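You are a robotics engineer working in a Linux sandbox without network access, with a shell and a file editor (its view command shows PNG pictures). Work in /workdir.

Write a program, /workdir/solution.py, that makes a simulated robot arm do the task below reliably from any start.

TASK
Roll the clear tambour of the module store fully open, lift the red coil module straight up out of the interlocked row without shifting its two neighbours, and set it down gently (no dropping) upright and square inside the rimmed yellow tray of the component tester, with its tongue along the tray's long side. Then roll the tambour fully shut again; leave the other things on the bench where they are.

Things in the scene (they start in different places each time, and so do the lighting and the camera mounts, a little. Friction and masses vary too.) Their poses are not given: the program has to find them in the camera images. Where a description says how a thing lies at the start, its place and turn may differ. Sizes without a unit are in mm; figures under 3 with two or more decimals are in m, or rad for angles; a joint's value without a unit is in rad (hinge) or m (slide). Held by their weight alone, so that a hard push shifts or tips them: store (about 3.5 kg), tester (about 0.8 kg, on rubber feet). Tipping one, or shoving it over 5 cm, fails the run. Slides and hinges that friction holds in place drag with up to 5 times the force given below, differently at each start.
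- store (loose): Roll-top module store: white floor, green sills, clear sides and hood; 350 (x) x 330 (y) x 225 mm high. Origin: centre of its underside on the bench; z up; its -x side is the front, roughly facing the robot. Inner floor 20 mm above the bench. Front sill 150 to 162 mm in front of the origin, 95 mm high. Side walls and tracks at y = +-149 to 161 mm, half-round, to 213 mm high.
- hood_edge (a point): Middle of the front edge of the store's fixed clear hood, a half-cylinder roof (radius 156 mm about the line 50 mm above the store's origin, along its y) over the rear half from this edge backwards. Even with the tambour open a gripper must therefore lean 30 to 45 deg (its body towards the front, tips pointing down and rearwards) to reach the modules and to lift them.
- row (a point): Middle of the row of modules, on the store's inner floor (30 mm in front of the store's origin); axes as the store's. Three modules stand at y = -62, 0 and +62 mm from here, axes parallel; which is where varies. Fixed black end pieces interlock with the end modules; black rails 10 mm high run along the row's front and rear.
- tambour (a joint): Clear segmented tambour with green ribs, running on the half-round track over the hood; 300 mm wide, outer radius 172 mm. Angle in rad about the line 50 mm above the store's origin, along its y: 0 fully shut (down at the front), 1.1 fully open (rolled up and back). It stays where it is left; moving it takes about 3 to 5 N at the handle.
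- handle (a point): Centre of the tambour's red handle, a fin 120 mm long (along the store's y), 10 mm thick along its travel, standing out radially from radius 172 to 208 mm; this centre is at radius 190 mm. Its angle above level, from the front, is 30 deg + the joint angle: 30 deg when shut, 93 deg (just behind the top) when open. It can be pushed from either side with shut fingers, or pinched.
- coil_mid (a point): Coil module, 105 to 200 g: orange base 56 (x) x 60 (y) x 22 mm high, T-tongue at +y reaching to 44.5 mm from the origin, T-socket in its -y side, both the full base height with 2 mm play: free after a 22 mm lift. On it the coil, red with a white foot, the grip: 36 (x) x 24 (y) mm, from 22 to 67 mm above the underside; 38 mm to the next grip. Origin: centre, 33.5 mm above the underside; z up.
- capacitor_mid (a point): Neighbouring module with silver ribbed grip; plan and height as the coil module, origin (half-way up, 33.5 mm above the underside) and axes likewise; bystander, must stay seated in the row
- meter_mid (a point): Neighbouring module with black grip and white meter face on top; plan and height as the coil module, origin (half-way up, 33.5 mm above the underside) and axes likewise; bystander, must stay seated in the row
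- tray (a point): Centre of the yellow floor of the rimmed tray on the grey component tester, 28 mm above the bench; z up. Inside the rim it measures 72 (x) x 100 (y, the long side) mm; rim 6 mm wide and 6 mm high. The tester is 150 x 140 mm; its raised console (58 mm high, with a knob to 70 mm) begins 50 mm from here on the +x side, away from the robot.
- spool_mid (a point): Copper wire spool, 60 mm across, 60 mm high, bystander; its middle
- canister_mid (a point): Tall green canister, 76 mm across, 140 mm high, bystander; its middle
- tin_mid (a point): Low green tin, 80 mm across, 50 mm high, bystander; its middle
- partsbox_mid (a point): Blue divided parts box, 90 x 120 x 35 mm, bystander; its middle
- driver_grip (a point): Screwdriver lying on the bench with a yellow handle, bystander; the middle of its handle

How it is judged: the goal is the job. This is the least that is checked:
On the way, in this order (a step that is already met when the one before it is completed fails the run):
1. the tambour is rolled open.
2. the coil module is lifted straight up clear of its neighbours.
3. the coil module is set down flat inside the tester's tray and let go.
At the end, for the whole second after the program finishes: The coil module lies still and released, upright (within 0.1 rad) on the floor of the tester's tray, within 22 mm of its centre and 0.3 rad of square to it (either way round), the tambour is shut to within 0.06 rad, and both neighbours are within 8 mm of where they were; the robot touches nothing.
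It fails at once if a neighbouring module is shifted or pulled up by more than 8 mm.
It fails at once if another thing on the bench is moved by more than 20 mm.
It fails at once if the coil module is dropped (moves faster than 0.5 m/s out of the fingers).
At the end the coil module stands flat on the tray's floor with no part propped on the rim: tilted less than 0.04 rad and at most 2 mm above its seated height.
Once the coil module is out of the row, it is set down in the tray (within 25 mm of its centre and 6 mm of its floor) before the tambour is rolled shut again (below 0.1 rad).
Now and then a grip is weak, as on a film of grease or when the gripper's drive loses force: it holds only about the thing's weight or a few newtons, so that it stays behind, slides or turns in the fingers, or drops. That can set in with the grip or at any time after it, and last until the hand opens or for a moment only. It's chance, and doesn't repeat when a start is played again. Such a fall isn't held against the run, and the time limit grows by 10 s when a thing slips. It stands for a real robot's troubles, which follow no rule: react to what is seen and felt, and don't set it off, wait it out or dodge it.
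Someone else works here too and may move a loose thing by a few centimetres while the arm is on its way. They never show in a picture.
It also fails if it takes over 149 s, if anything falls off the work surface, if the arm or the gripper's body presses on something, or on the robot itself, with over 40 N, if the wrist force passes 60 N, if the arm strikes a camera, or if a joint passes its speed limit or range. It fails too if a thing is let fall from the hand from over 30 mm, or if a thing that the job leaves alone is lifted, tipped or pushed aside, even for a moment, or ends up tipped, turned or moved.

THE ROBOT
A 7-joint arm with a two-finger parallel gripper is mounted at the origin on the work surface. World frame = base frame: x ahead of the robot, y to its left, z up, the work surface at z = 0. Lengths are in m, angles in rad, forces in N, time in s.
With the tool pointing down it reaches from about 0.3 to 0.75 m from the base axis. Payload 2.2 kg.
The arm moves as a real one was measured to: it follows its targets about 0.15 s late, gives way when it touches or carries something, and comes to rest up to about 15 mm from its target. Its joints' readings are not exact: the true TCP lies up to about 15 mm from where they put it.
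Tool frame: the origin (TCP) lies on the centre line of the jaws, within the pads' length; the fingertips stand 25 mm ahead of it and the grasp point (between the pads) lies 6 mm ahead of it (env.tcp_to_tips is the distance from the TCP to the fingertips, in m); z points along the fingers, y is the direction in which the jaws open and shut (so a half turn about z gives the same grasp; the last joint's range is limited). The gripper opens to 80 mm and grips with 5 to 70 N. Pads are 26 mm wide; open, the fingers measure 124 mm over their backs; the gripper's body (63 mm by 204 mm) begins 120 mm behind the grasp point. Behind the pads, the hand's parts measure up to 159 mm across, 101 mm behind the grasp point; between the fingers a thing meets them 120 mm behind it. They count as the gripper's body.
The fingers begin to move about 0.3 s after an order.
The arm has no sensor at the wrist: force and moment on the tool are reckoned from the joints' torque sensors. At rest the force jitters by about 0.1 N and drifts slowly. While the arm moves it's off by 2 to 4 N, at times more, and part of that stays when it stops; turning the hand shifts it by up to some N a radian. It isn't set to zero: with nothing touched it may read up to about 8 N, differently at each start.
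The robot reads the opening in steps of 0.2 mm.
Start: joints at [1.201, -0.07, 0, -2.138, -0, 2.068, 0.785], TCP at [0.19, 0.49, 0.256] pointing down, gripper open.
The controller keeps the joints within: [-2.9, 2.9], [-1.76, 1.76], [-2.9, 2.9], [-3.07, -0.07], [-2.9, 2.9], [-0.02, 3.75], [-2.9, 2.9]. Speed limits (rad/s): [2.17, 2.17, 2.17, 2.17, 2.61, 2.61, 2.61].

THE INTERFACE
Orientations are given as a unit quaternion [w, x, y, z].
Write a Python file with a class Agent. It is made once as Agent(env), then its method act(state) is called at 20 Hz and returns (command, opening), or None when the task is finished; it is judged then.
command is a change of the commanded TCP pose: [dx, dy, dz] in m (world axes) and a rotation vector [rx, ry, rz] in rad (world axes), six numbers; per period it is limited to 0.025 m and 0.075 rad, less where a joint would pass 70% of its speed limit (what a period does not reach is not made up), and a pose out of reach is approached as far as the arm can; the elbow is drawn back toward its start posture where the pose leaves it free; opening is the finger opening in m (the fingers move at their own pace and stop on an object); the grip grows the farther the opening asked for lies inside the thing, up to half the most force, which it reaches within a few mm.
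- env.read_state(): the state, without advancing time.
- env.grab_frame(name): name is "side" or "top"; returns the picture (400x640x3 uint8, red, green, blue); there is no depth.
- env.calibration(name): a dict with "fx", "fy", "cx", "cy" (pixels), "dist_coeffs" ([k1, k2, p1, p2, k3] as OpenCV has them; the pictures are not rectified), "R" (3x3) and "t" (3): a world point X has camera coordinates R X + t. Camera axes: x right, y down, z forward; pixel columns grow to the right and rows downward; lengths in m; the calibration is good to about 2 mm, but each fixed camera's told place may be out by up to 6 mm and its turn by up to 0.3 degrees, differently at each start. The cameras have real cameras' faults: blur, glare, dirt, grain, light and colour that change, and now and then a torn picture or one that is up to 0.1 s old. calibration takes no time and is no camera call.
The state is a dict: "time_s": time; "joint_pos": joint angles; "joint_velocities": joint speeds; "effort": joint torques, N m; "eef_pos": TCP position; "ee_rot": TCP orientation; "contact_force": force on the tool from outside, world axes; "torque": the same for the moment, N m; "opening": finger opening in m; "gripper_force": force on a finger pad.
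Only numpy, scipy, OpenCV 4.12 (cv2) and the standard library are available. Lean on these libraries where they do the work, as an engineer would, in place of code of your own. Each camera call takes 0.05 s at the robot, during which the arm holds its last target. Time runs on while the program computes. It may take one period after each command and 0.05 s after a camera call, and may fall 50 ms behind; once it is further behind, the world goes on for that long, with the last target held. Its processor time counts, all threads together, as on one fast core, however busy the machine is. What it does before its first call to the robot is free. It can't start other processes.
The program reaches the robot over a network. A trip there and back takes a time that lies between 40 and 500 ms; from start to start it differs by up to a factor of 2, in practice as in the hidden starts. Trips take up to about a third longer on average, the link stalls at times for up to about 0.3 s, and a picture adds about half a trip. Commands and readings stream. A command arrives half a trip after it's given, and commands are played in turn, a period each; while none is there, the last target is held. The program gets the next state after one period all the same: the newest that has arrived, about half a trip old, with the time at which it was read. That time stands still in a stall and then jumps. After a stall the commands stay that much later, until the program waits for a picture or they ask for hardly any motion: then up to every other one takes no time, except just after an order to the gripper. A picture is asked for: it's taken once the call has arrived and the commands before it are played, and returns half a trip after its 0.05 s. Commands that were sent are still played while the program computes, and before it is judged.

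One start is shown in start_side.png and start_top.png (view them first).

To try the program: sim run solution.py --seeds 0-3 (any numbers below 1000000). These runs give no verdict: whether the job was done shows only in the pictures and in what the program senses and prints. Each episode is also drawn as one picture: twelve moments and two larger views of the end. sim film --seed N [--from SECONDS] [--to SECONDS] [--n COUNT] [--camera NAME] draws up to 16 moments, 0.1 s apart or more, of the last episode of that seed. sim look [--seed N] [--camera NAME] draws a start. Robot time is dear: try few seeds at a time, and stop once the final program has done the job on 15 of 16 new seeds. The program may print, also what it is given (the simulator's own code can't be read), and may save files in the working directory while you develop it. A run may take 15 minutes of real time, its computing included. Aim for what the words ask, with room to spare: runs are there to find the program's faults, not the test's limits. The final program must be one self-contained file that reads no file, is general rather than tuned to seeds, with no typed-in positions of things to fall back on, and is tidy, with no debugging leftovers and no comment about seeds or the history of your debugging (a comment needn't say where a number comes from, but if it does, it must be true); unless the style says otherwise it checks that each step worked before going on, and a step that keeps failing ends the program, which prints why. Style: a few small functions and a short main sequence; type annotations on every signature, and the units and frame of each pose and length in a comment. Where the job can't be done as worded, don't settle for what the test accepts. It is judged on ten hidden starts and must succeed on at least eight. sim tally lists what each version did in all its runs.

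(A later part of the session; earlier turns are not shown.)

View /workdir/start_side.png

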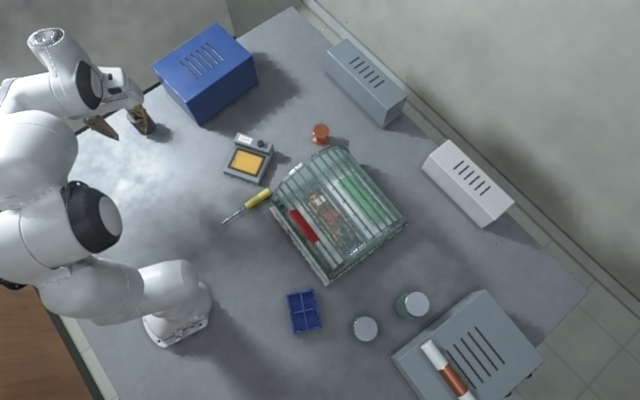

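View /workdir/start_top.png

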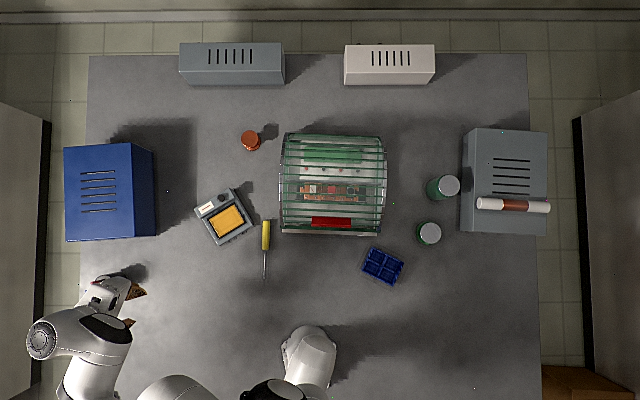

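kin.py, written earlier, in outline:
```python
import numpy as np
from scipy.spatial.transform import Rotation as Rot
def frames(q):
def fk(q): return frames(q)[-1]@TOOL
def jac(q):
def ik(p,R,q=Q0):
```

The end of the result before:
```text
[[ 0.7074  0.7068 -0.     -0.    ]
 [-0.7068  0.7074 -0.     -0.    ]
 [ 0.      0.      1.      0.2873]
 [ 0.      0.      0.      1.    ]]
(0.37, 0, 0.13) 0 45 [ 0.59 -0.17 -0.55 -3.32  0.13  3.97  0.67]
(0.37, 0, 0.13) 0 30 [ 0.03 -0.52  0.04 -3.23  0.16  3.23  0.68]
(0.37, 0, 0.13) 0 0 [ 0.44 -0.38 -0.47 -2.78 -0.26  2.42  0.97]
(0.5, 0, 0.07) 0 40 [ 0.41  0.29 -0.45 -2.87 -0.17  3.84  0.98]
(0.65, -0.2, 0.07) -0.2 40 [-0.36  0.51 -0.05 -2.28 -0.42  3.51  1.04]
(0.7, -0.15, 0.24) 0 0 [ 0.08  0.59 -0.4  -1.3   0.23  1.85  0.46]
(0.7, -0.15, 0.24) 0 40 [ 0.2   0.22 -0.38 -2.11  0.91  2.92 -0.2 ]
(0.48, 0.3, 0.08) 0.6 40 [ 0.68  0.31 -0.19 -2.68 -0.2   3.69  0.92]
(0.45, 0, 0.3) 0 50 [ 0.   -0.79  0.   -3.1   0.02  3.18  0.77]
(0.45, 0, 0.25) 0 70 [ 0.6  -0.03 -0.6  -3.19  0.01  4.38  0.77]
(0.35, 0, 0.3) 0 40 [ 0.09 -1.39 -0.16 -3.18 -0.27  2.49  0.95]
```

```bash
cd /workdir; sed -i 's/.107+.18/.2873/' kin.py; cat > t1.py <<'E'
from kin import *
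import cv2,pickle,glob
from scipy.optimize import least_squares
cal=pickle.load(open(sorted(glob.glob('data/p*'))[0],'rb'))['cal']['top']
def bp(u,v,z):
    d=cal['R'].T@np.array([(u-cal['cx'])/cal['fx'],(v-cal['cy'])/cal['fy'],1]);C=-cal['R'].T@cal['t'];return C+d*(z-C[2])/d[2]
for i in range(2,15):
    im=cv2.imread('pics/look_%d.png'%i).astype(float);b,g,r=cv2.split(cv2.GaussianBlur(im,(0,0),1))
    m=((r-g>.45*r)&(g-b<.15*r)&(r>50)).astype('u1');n,l,s,c=cv2.connectedComponentsWithStats(m);k=1+s[1:,4].argmax()
    print(i,bp(*c[k],.15).round(3))
def planar(r,z,lean):
    f=lambda x:(lambda T:np.r_[T[0,3]-r,T[2,3]-z,np.arctan2(T[0,2],-T[2,2])-lean])(fk([0,x[0],0,x[1],0,x[2],.785]))
    return least_squares(f,[0,-2.5,3]).x
for z in (.06,.09,.13,.18,.24,.3):
    row=[]
    for r in (.34,.38,.42,.46,.5,.54,.58,.62,.66):
        best=-99
        for L in range(0,70,2):
            q=planar(r,z,np.radians(L))
            if q[1]>-3.03 and q[2]<3.71: best=L
        row.append(best)
    print(z,row)
E
python3 t1.py
```

```text
2 [ 0.465 -0.087  0.15 ]
3 [ 0.525 -0.203  0.15 ]
4 [ 0.481 -0.113  0.15 ]
5 [ 0.54  -0.036  0.15 ]
6 [ 0.448 -0.029  0.15 ]
7 [0.531 0.048 0.15 ]
8 [ 0.492 -0.086  0.15 ]
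9 [ 0.531 -0.108  0.15 ]
10 [ 0.54  -0.085  0.15 ]
11 [ 0.453 -0.032  0.15 ]
12 [0.485 0.008 0.15 ]
13 [0.564 0.069 0.15 ]
14 [ 0.479 -0.224  0.15 ]
0.06 [6, 16, 28, 34, 34, 36, 38, 42, 44]
0.09 [8, 16, 26, 36, 38, 40, 42, 44, 46]
0.13 [8, 16, 26, 38, 42, 42, 44, 46, 48]
0.18 [12, 20, 28, 36, 46, 48, 48, 50, 52]
0.24 [20, 26, 32, 40, 54, 54, 54, 56, 56]
0.3 [28, 32, 38, 46, 56, 60, 60, 60, 62]
```

```bash
cd /workdir; cat > ex1.py <<'E'
import numpy as np, pickle, time, cv2
from scipy.spatial.transform import Rotation as Rot
def ori(yaw,lean): return Rot.from_euler('z',yaw)*Rot.from_euler('y',-np.radians(lean))*Rot.from_euler('x',np.pi)
def bp(cal,uv,z):
    K=np.array([[cal['fx'],0,cal['cx']],[0,cal['fy'],cal['cy']],[0,0,1]])
    n=cv2.undistortPoints(np.array(uv,float).reshape(-1,1,2),K,cal['dist_coeffs'])[:,0]
    d=np.c_[n,np.ones(len(n))]@cal['R'];C=-cal['R'].T@cal['t'];return C+d*((z-C[2])/d[:,2])[:,None]
def blob(cal,m,z):
    n,l,s,c=cv2.connectedComponentsWithStats(m.astype('u1'));k=1+s[1:,4].argmax()
    P=bp(cal,np.argwhere(l==k)[:,::-1],z);w,v=np.linalg.eigh(np.cov(P[:,:2].T));a=v[:,0]*np.sign(v[0,0])
    return P.mean(0),np.arctan2(a[1],a[0])
class Agent:
    def __init__(s, env):
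        s.env=env;s.cal={c:env.calibration(c) for c in ('side','top')};s.s=env.read_state()
        s.p=s.s['eef_pos'].copy();s.R=Rot.from_quat(s.s['ee_rot'],scalar_first=True);s.w=.08
        s.log=[];s.shots=[];s.g=s.main();s.tag=''
    def act(s,state):
        s.s=state;s.log.append((s.tag,state,s.p.copy(),s.R.as_quat(),s.w))
        r=next(s.g,None)
        if r is None: pickle.dump(dict(cal=s.cal,log=s.log,shots=s.shots),open('data/e%d.pkl'%time.time_ns(),'wb'))
        return r
    def shot(s,tag):
        d={c:s.env.grab_frame(c) for c in ('top','side')};d['s']=s.env.read_state();d['tag']=tag;s.shots.append(d);return d
    def step(s,p,R):
        c=np.r_[p-s.p,(R*s.R.inv()).as_rotvec()];s.p=np.array(p);s.R=R;return c,s.w
    def wait(s,t):
        for i in range(int(t*20)): yield s.step(s.p,s.R)
    def move(s,p,R,v=.25,tag=''):
        s.tag=tag;p0,R0=s.p.copy(),s.R;rv=(R*R0.inv()).as_rotvec();n=int(20*1.5*max(np.linalg.norm(p-p0)/v,np.linalg.norm(rv)/.9))+3
        for i in range(1,n+1):
            u=i/n;u=u*u*(3-2*u);yield s.step(p0+(p-p0)*u,Rot.from_rotvec(rv*u)*R0)
    def settle(s,p,R):
        for k in range(3):
            yield from s.wait(.8)
            e=p-s.s['eef_pos'];r=R*Rot.from_quat(s.s['ee_rot'],scalar_first=True).inv();print(s.tag,'err',(e*1e3).round(1),r.as_rotvec().round(3),s.s['contact_force'].round(1))
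            if k<2: yield from s.move(s.p+e,r*s.R,tag=s.tag)
    def main(s):
        d=s.shot('start');r,g,b=cv2.split(cv2.GaussianBlur(d['top'].astype('f4'),(0,0),.8))
        h,hy=blob(s.cal['top'],(r-g>.4*r)&(g-b<.15*r)&(r>50),.15)
        t,ty=blob(s.cal['top'],(g-b>.3*g)&(r>.9*g)&(g>.65*r)&(r>80),.028)
        print(h,hy,t,ty)
        R=ori(ty,33);s.w=.04
        yield from s.move(t+[0,0,.23],R,tag='a');yield from s.wait(.7);s.shot('tray_high')
        p=t+[0,0,.07];yield from s.move(p,R,tag='b');yield from s.settle(p,R);s.shot('tray_low40')
        s.w=0;yield from s.wait(1.2);s.shot('tray_low0')
        s.tag='touch';f0=s.s['contact_force'];
        for i in range(120):
            yield s.step(s.p-[0,0,.0008],s.R)
            if s.s['contact_force'][2]-f0[2]>7:break
        yield from s.wait(.8);print('touch',s.s['eef_pos'],s.p,s.s['contact_force']-f0)
        yield from s.move(t+[0,0,.27],R,tag='up')
        Y=Rot.from_euler('z',hy);ax=h+Y.apply([.165,0,0]);ax[2]=.05
        arc=lambda a,r:ax+Y.apply([-r*np.cos(np.radians(a)),0,r*np.sin(np.radians(a))])
        R=ori(hy,33);p=arc(70,.26);yield from s.move(p,R,tag='c');yield from s.settle(p,R);s.shot('over_store')
        tip=lambda p,R:p-R.apply([0,0,.025])
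        R=ori(hy,25);p=tip(arc(30,.26),R);yield from s.move(p,R,tag='d')
        p=tip(arc(17,.215),R);yield from s.move(p,R,tag='e');yield from s.settle(p,R);s.shot('front')
        off=s.p-p;s.tag='push';f0=s.s['contact_force']
        for a in np.arange(17,97,.5):
            R=ori(hy,np.interp(a,[25,60],[25,33]));yield s.step(tip(arc(a,np.interp(a,[17,24],[.215,.192])),R)+off,R)
            if np.linalg.norm(s.s['contact_force']-f0)>28:break
        print('stopped',a)
        yield from s.wait(.6);s.shot('pushed')
        yield from s.move(s.p+Y.apply([-.04,0,.03]),R,tag='back');s.w=.04
        p=arc(45,.26);yield from s.move(p,R,tag='f');yield from s.wait(1);s.shot('open')
        p=arc(60,.12);yield from s.move(p,R,tag='g');yield from s.settle(p,R);s.shot('inside')
        yield from s.move(arc(45,.26),R,tag='h')
E
sim run ex1.py --seeds 0-1
```

```text
seed 0: ran (53.15 s)
  peaks (forces smoothed over 0.04 s; joint_speed as a share of its limit): {'wrist_N': 15.14, 'joint_speed': 0.44}
  printed:
    [ 0.54616495 -0.10309446  0.15      ] -0.21685931179645798 [0.52302691 0.32348765 0.028     ] 0.5155864343266626
    b err [4.2 2.7 3.4] [ 0.018 -0.01  -0.017] [ 2.7  0.7 -0.8]
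    b err [ 0.4  1.1 -0.8] [-0.009 -0.008  0.022] [ 4.1 -0.1 -0.4]
    b err [ 1.2 -1.1 -1.2] [ 0.    -0.001  0.001] [ 3.1 -1.3  0.3]
    touch [0.52232569 0.32581521 0.05883611] [0.52768865 0.32725696 0.04612236] [-6.23293504 -2.30445938 12.78203757]
    c err [ 3.  -1.4  0.7] [0.002 0.011 0.005] [ 3.9 -2.1  0.1]
    c err [-0.6  1.  -1.3] [0.002 0.01  0.001] [ 3.6 -2.1 -0. ]
    c err [-0.4 -0.3  0.6] [ 0.001 -0.001 -0.   ] [ 5.3 -4.4  0.7]
    e err [ 6.2 -1.3  5.9] [-0.001 -0.02  -0.015] [ 3.4 -3.3 -1.3]
    e err [-2.1  0.1 -1.5] [ 0.002  0.001 -0.002] [ 4.5 -3.8 -1.3]
    e err [-2.1  0.8 -1.6] [0.002 0.001 0.   ] [ 4.6 -3.5 -1.2]
    stopped 96.5
    g err [ 4.9 -0.4  4.3] [ 0.002 -0.019 -0.012] [ 4.3 -1.9  0.1]
    g err [ 0.6 -0.  -0.5] [ 0.01  -0.003 -0.01 ] [ 5.3 -2.4  0. ]
    g err [ 0.5  0.9 -0.8] [-0.003  0.     0.009] [ 5.4 -1.8  0.8]
seed 1: ran (79.82 s)
  peaks (forces smoothed over 0.04 s; joint_speed as a share of its limit): {'wrist_N': 14.01, 'joint_speed': 0.73}
  printed:
    [0.50153357 0.00814586 0.15      ] 0.08926643246933655 [-0.14908671 -0.95424957  0.028     ] -0.0893518996761366
    b err [-118.1 -172.8    5.8] [ 0.025 -0.123 -0.064] [-3.6 -1.1 -0.5]
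    b err [ -39.  -149.1   14.8] [ 0.046 -0.053  0.086] [-4.4 -1.8 -2.6]
    b err [ -40.9 -146.9    8.7] [ 0.069 -0.05   0.062] [-6.7 -0.3 -1.8]
    touch [-0.10405961 -0.79678312  0.027217  ] [-0.30616726 -1.27617683  0.04016771] [ 0.84110036  4.53592365 12.23895897]
    c err [-157.5 -431.9   39.7] [ 0.193 -0.154  0.037] [-3.5 -4.1 -0.8]
    c err [ 0.2 -2.  -2. ] [-0.029 -0.017  0.018] [-2.5 -1.8 -2. ]
    c err [ 2.5  1.4 -1.3] [ 0.014  0.002 -0.019] [-4.3 -0.9 -0.6]
    e err [-155.9 -428.7   38. ] [ 0.194 -0.149  0.043] [-5.  -2.5 -2.1]
    e err [ 0.6 -4.2  1.5] [ 0.002 -0.021 -0.008] [-4.  -0.1  0.9]
    e err [ 0.6 -4.2  1.2] [-0.007 -0.006 -0.004] [-4.7  0.6 -0.2]
    stopped 96.5
    g err [-156.5 -431.7   35.8] [0.005 0.005 0.002] [-6.  -3.7 -0.9]
    g err [  4.4 -11.8  11.8] [ 0.002 -0.052 -0.005] [-8.4  4.8 -1.9]
    g err [ 7.4 -4.3  8.4] [-0.012 -0.029 -0.005] [-11.4   5.6  -5.7]
seed 0 drawn, picture: /workdir/pics/film_4_0.png
seed 1 drawn, picture: /workdir/pics/film_4_1.png
2 run
```

View /workdir/pics/film_4_0.png

```bash
cd /workdir; cat > show.py <<'E'
import cv2,pickle,glob,numpy as np,sys
def proj(cal,P):
    K=np.array([[cal['fx'],0,cal['cx']],[0,cal['fy'],cal['cy']],[0,0,1]])
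    return cv2.projectPoints(np.array(P,float).reshape(-1,3),cv2.Rodrigues(cal['R'])[0],cal['t'],K,cal['dist_coeffs'])[0][:,0]
from scipy.spatial.transform import Rotation as Rot
if __name__=='__main__':
  d=pickle.load(open(sorted(glob.glob('data/e*'))[int(sys.argv[1])],'rb'));T=[]
  for sh in d['shots'][1:]:
    s=sh['s'];R=Rot.from_quat(s['ee_rot'],scalar_first=True)
    for c in ('top','side'):
        u=proj(d['cal'][c],s['eef_pos'])[0];x,y=(u-40).astype(int)
        im=cv2.resize(cv2.getRectSubPix(sh[c],(80,80),(x+39.5,y+39.5))[:,:,::-1],None,fx=6,fy=6,interpolation=cv2.INTER_CUBIC)
        for p in proj(d['cal'][c],s['eef_pos']+R.apply([[a,b*s['opening']/2,.025] for a in(-.013,.013) for b in(-1,1)])):
            cv2.circle(im,tuple(((p-[x,y]+.5)*6).astype(int).tolist()),2,(255,255,0),-1)
        cv2.putText(im,sh['tag'],(5,15),0,.5,(0,0,255));T.append(im)
  while len(T)%4:T.append(T[0]*0)
  cv2.imwrite('z.png',np.vstack([np.hstack(T[i:i+4]) for i in range(0,len(T),4)]))
E
python3 show.py 0
```

View /workdir/z.png

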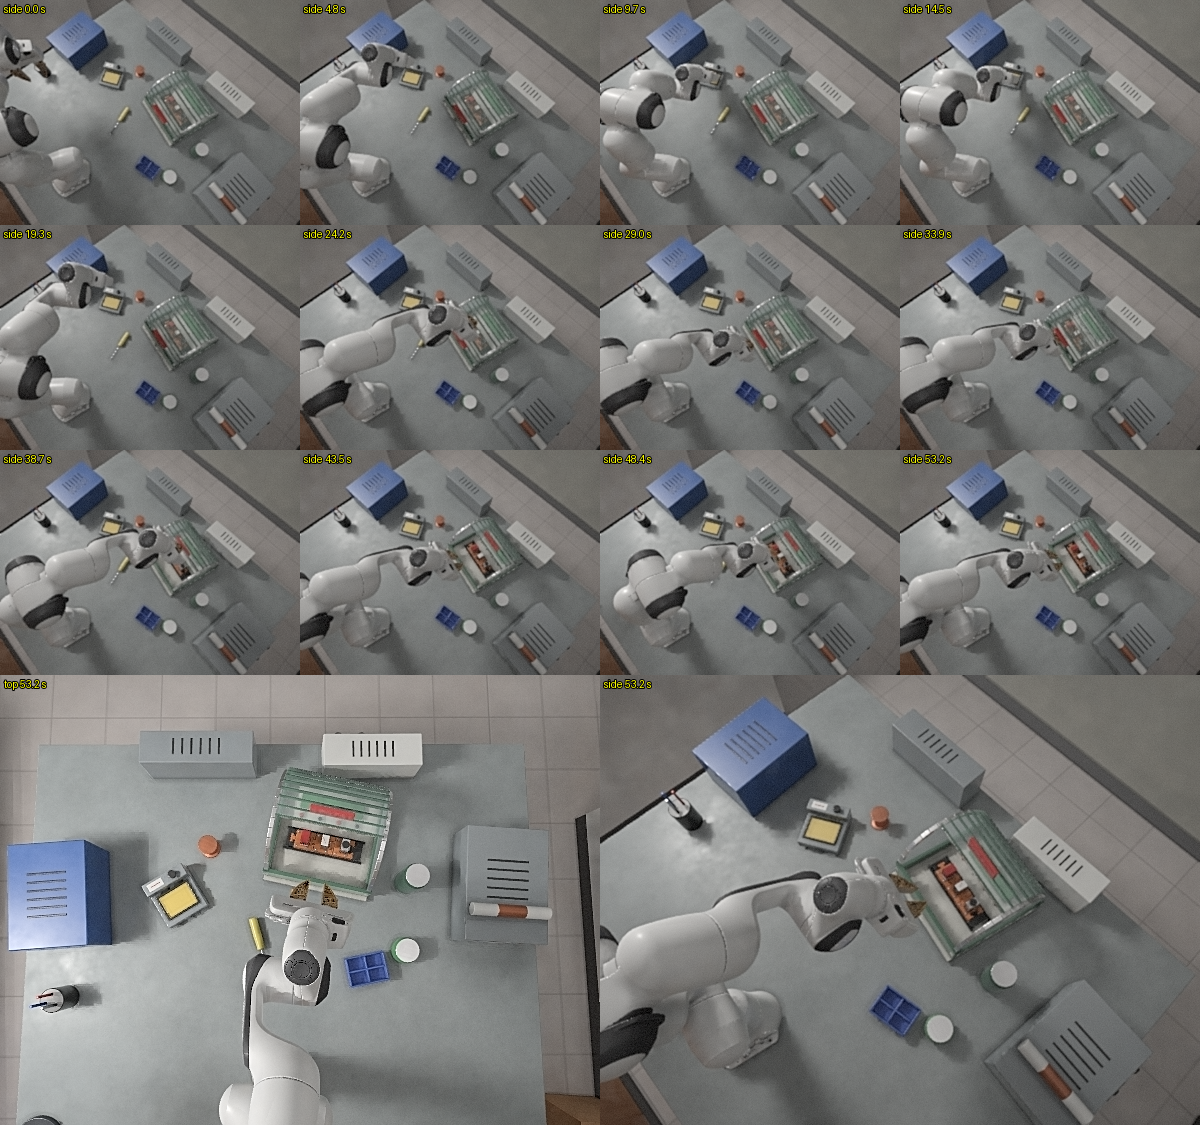

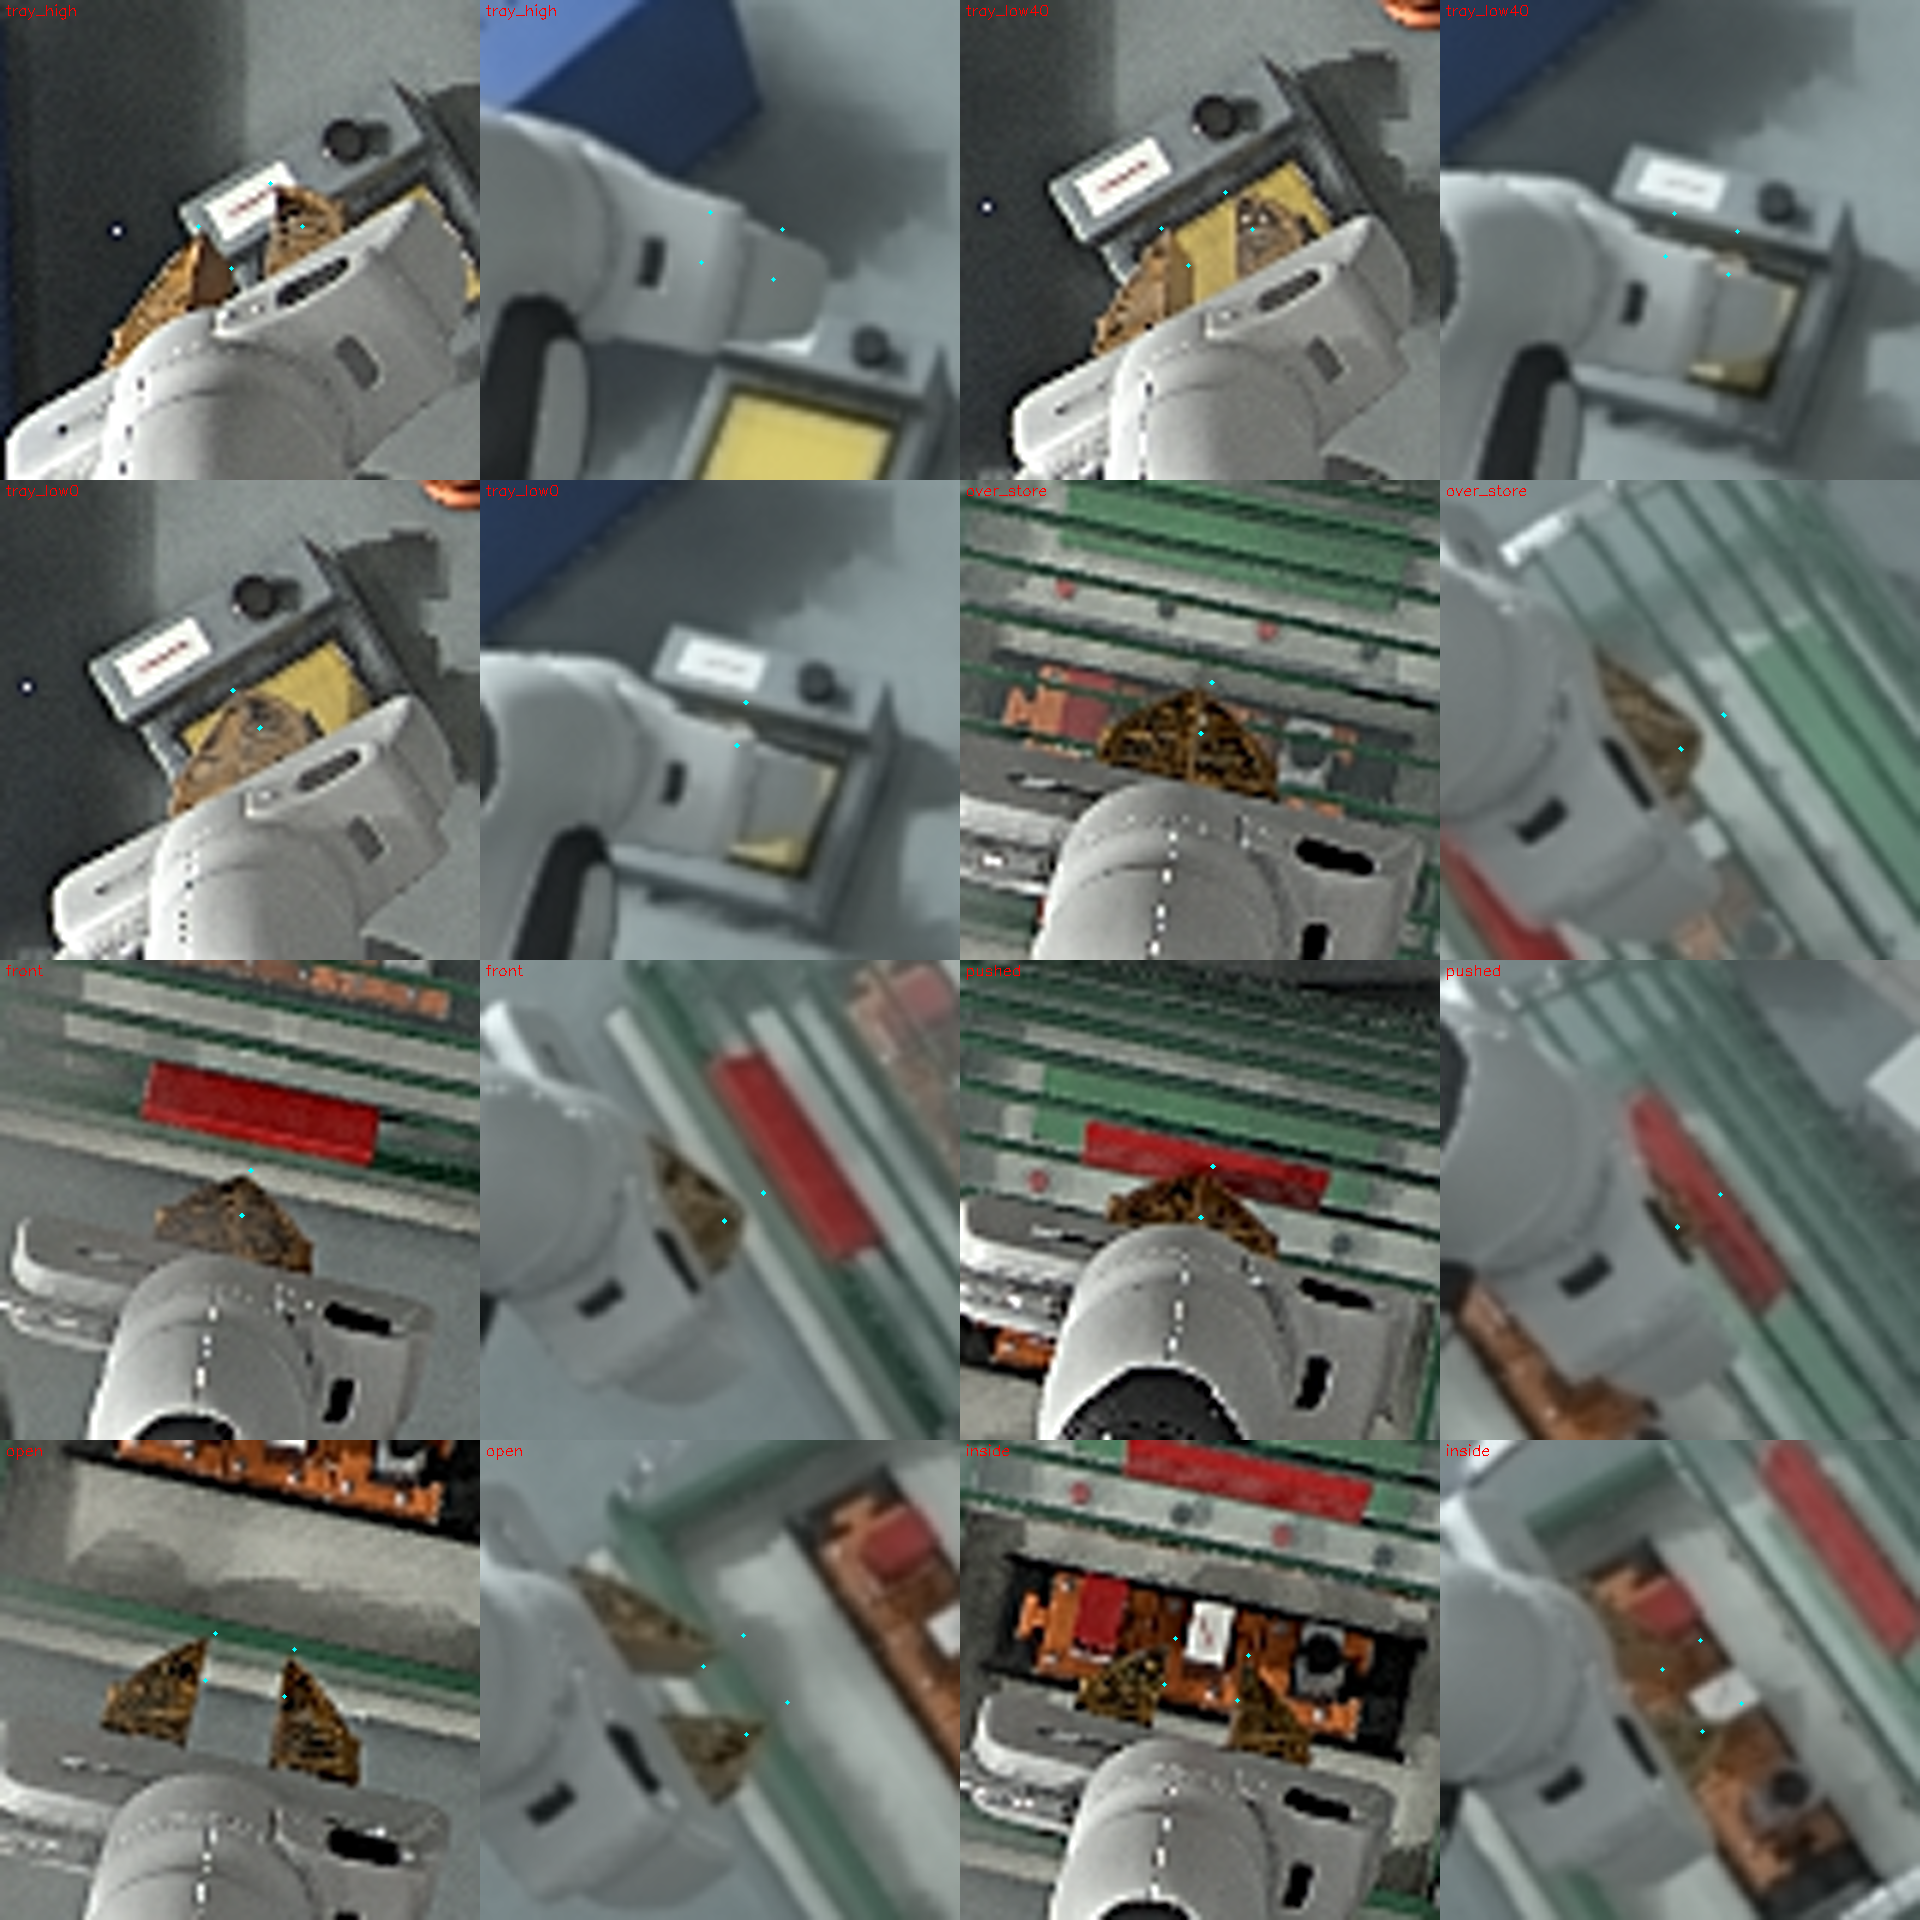

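```bash
cd /workdir; cat > plot.py <<'E'
import cv2,pickle,glob,numpy as np,sys
from scipy.spatial.transform import Rotation as Rot
def plot(log,t0=0,t1=1e9,out='z.png'):
    log=[l for l in log if t0<=l[1]['time_s']<=t1]
    t=np.array([l[1]['time_s'] for l in log]);g=lambda k:np.array([l[1][k] for l in log])
    P=[('cmd-meas mm',(np.array([l[2] for l in log])-g('eef_pos'))*1e3,20),('rot err',np.array([(Rot.from_quat(l[3])*Rot.from_quat(l[1]['ee_rot'],scalar_first=True).inv()).as_rotvec() for l in log]),.06),('force',g('contact_force'),15),('pos',g('eef_pos')-g('eef_pos').mean(0),None),('open mm/grip',np.c_[g('opening')*1e3,g('gripper_force')],50)]
    W,H=1800,260;ims=[]
    for n,y,s in P:
        s=s or abs(y).max();im=np.full((H,W,3),255,'u1');X=(t-t[0])/(t[-1]-t[0])*W
        for k in range(-4,5): cv2.line(im,(0,int(H/2+k*H/10)),(W,int(H/2+k*H/10)),(220,)*3 if k else (0,0,0))
        for k in range(int(t[0])+1,int(t[-1])+1,2 if t[-1]-t[0]>40 else 1): x=int((k-t[0])/(t[-1]-t[0])*W);cv2.line(im,(x,0),(x,H),(230,)*3);cv2.putText(im,str(k),(x,H-3),0,.35,(0,0,0))
        for j in range(y.shape[1]): cv2.polylines(im,[np.c_[X,H/2-y[:,j]/s*H/2].astype('i4')],False,[(0,0,255),(0,160,0),(255,0,0)][j],1,16)
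        cv2.putText(im,'%s +-%.3g'%(n,s),(5,14),0,.5,(0,0,0))
        for i in range(1,len(log)):
            if log[i][0]!=log[i-1][0]: cv2.line(im,(int(X[i]),0),(int(X[i]),H),(200,150,200));cv2.putText(im,log[i][0],(int(X[i]),30+12*(i%3)),0,.4,(100,0,100))
        ims.append(im)
    cv2.imwrite(out,np.vstack(ims))
if __name__=='__main__':
    f=sys.argv[1];f=f if '/' in f else sorted(glob.glob('data/e*'))[int(f)]
    plot(pickle.load(open(f,'rb'))['log'],*map(float,sys.argv[2:]))
E
python3 plot.py 0; cp z.png z2.png; python3 show.py 1; sim tally
```

View /workdir/z2.png

View /workdir/z.png

```text
version 1, probe.py: 2 runs, on seeds 0-1; peak wrist force 0 N, highest fall 0 mm, largest shift of a thing to be left alone 0 mm
version 2, ex1.py: 2 runs, on seeds 0-1; peak wrist force 15 N, highest fall 0 mm, largest shift of a thing to be left alone 216 mm
The program as it stands hasn't run.
```

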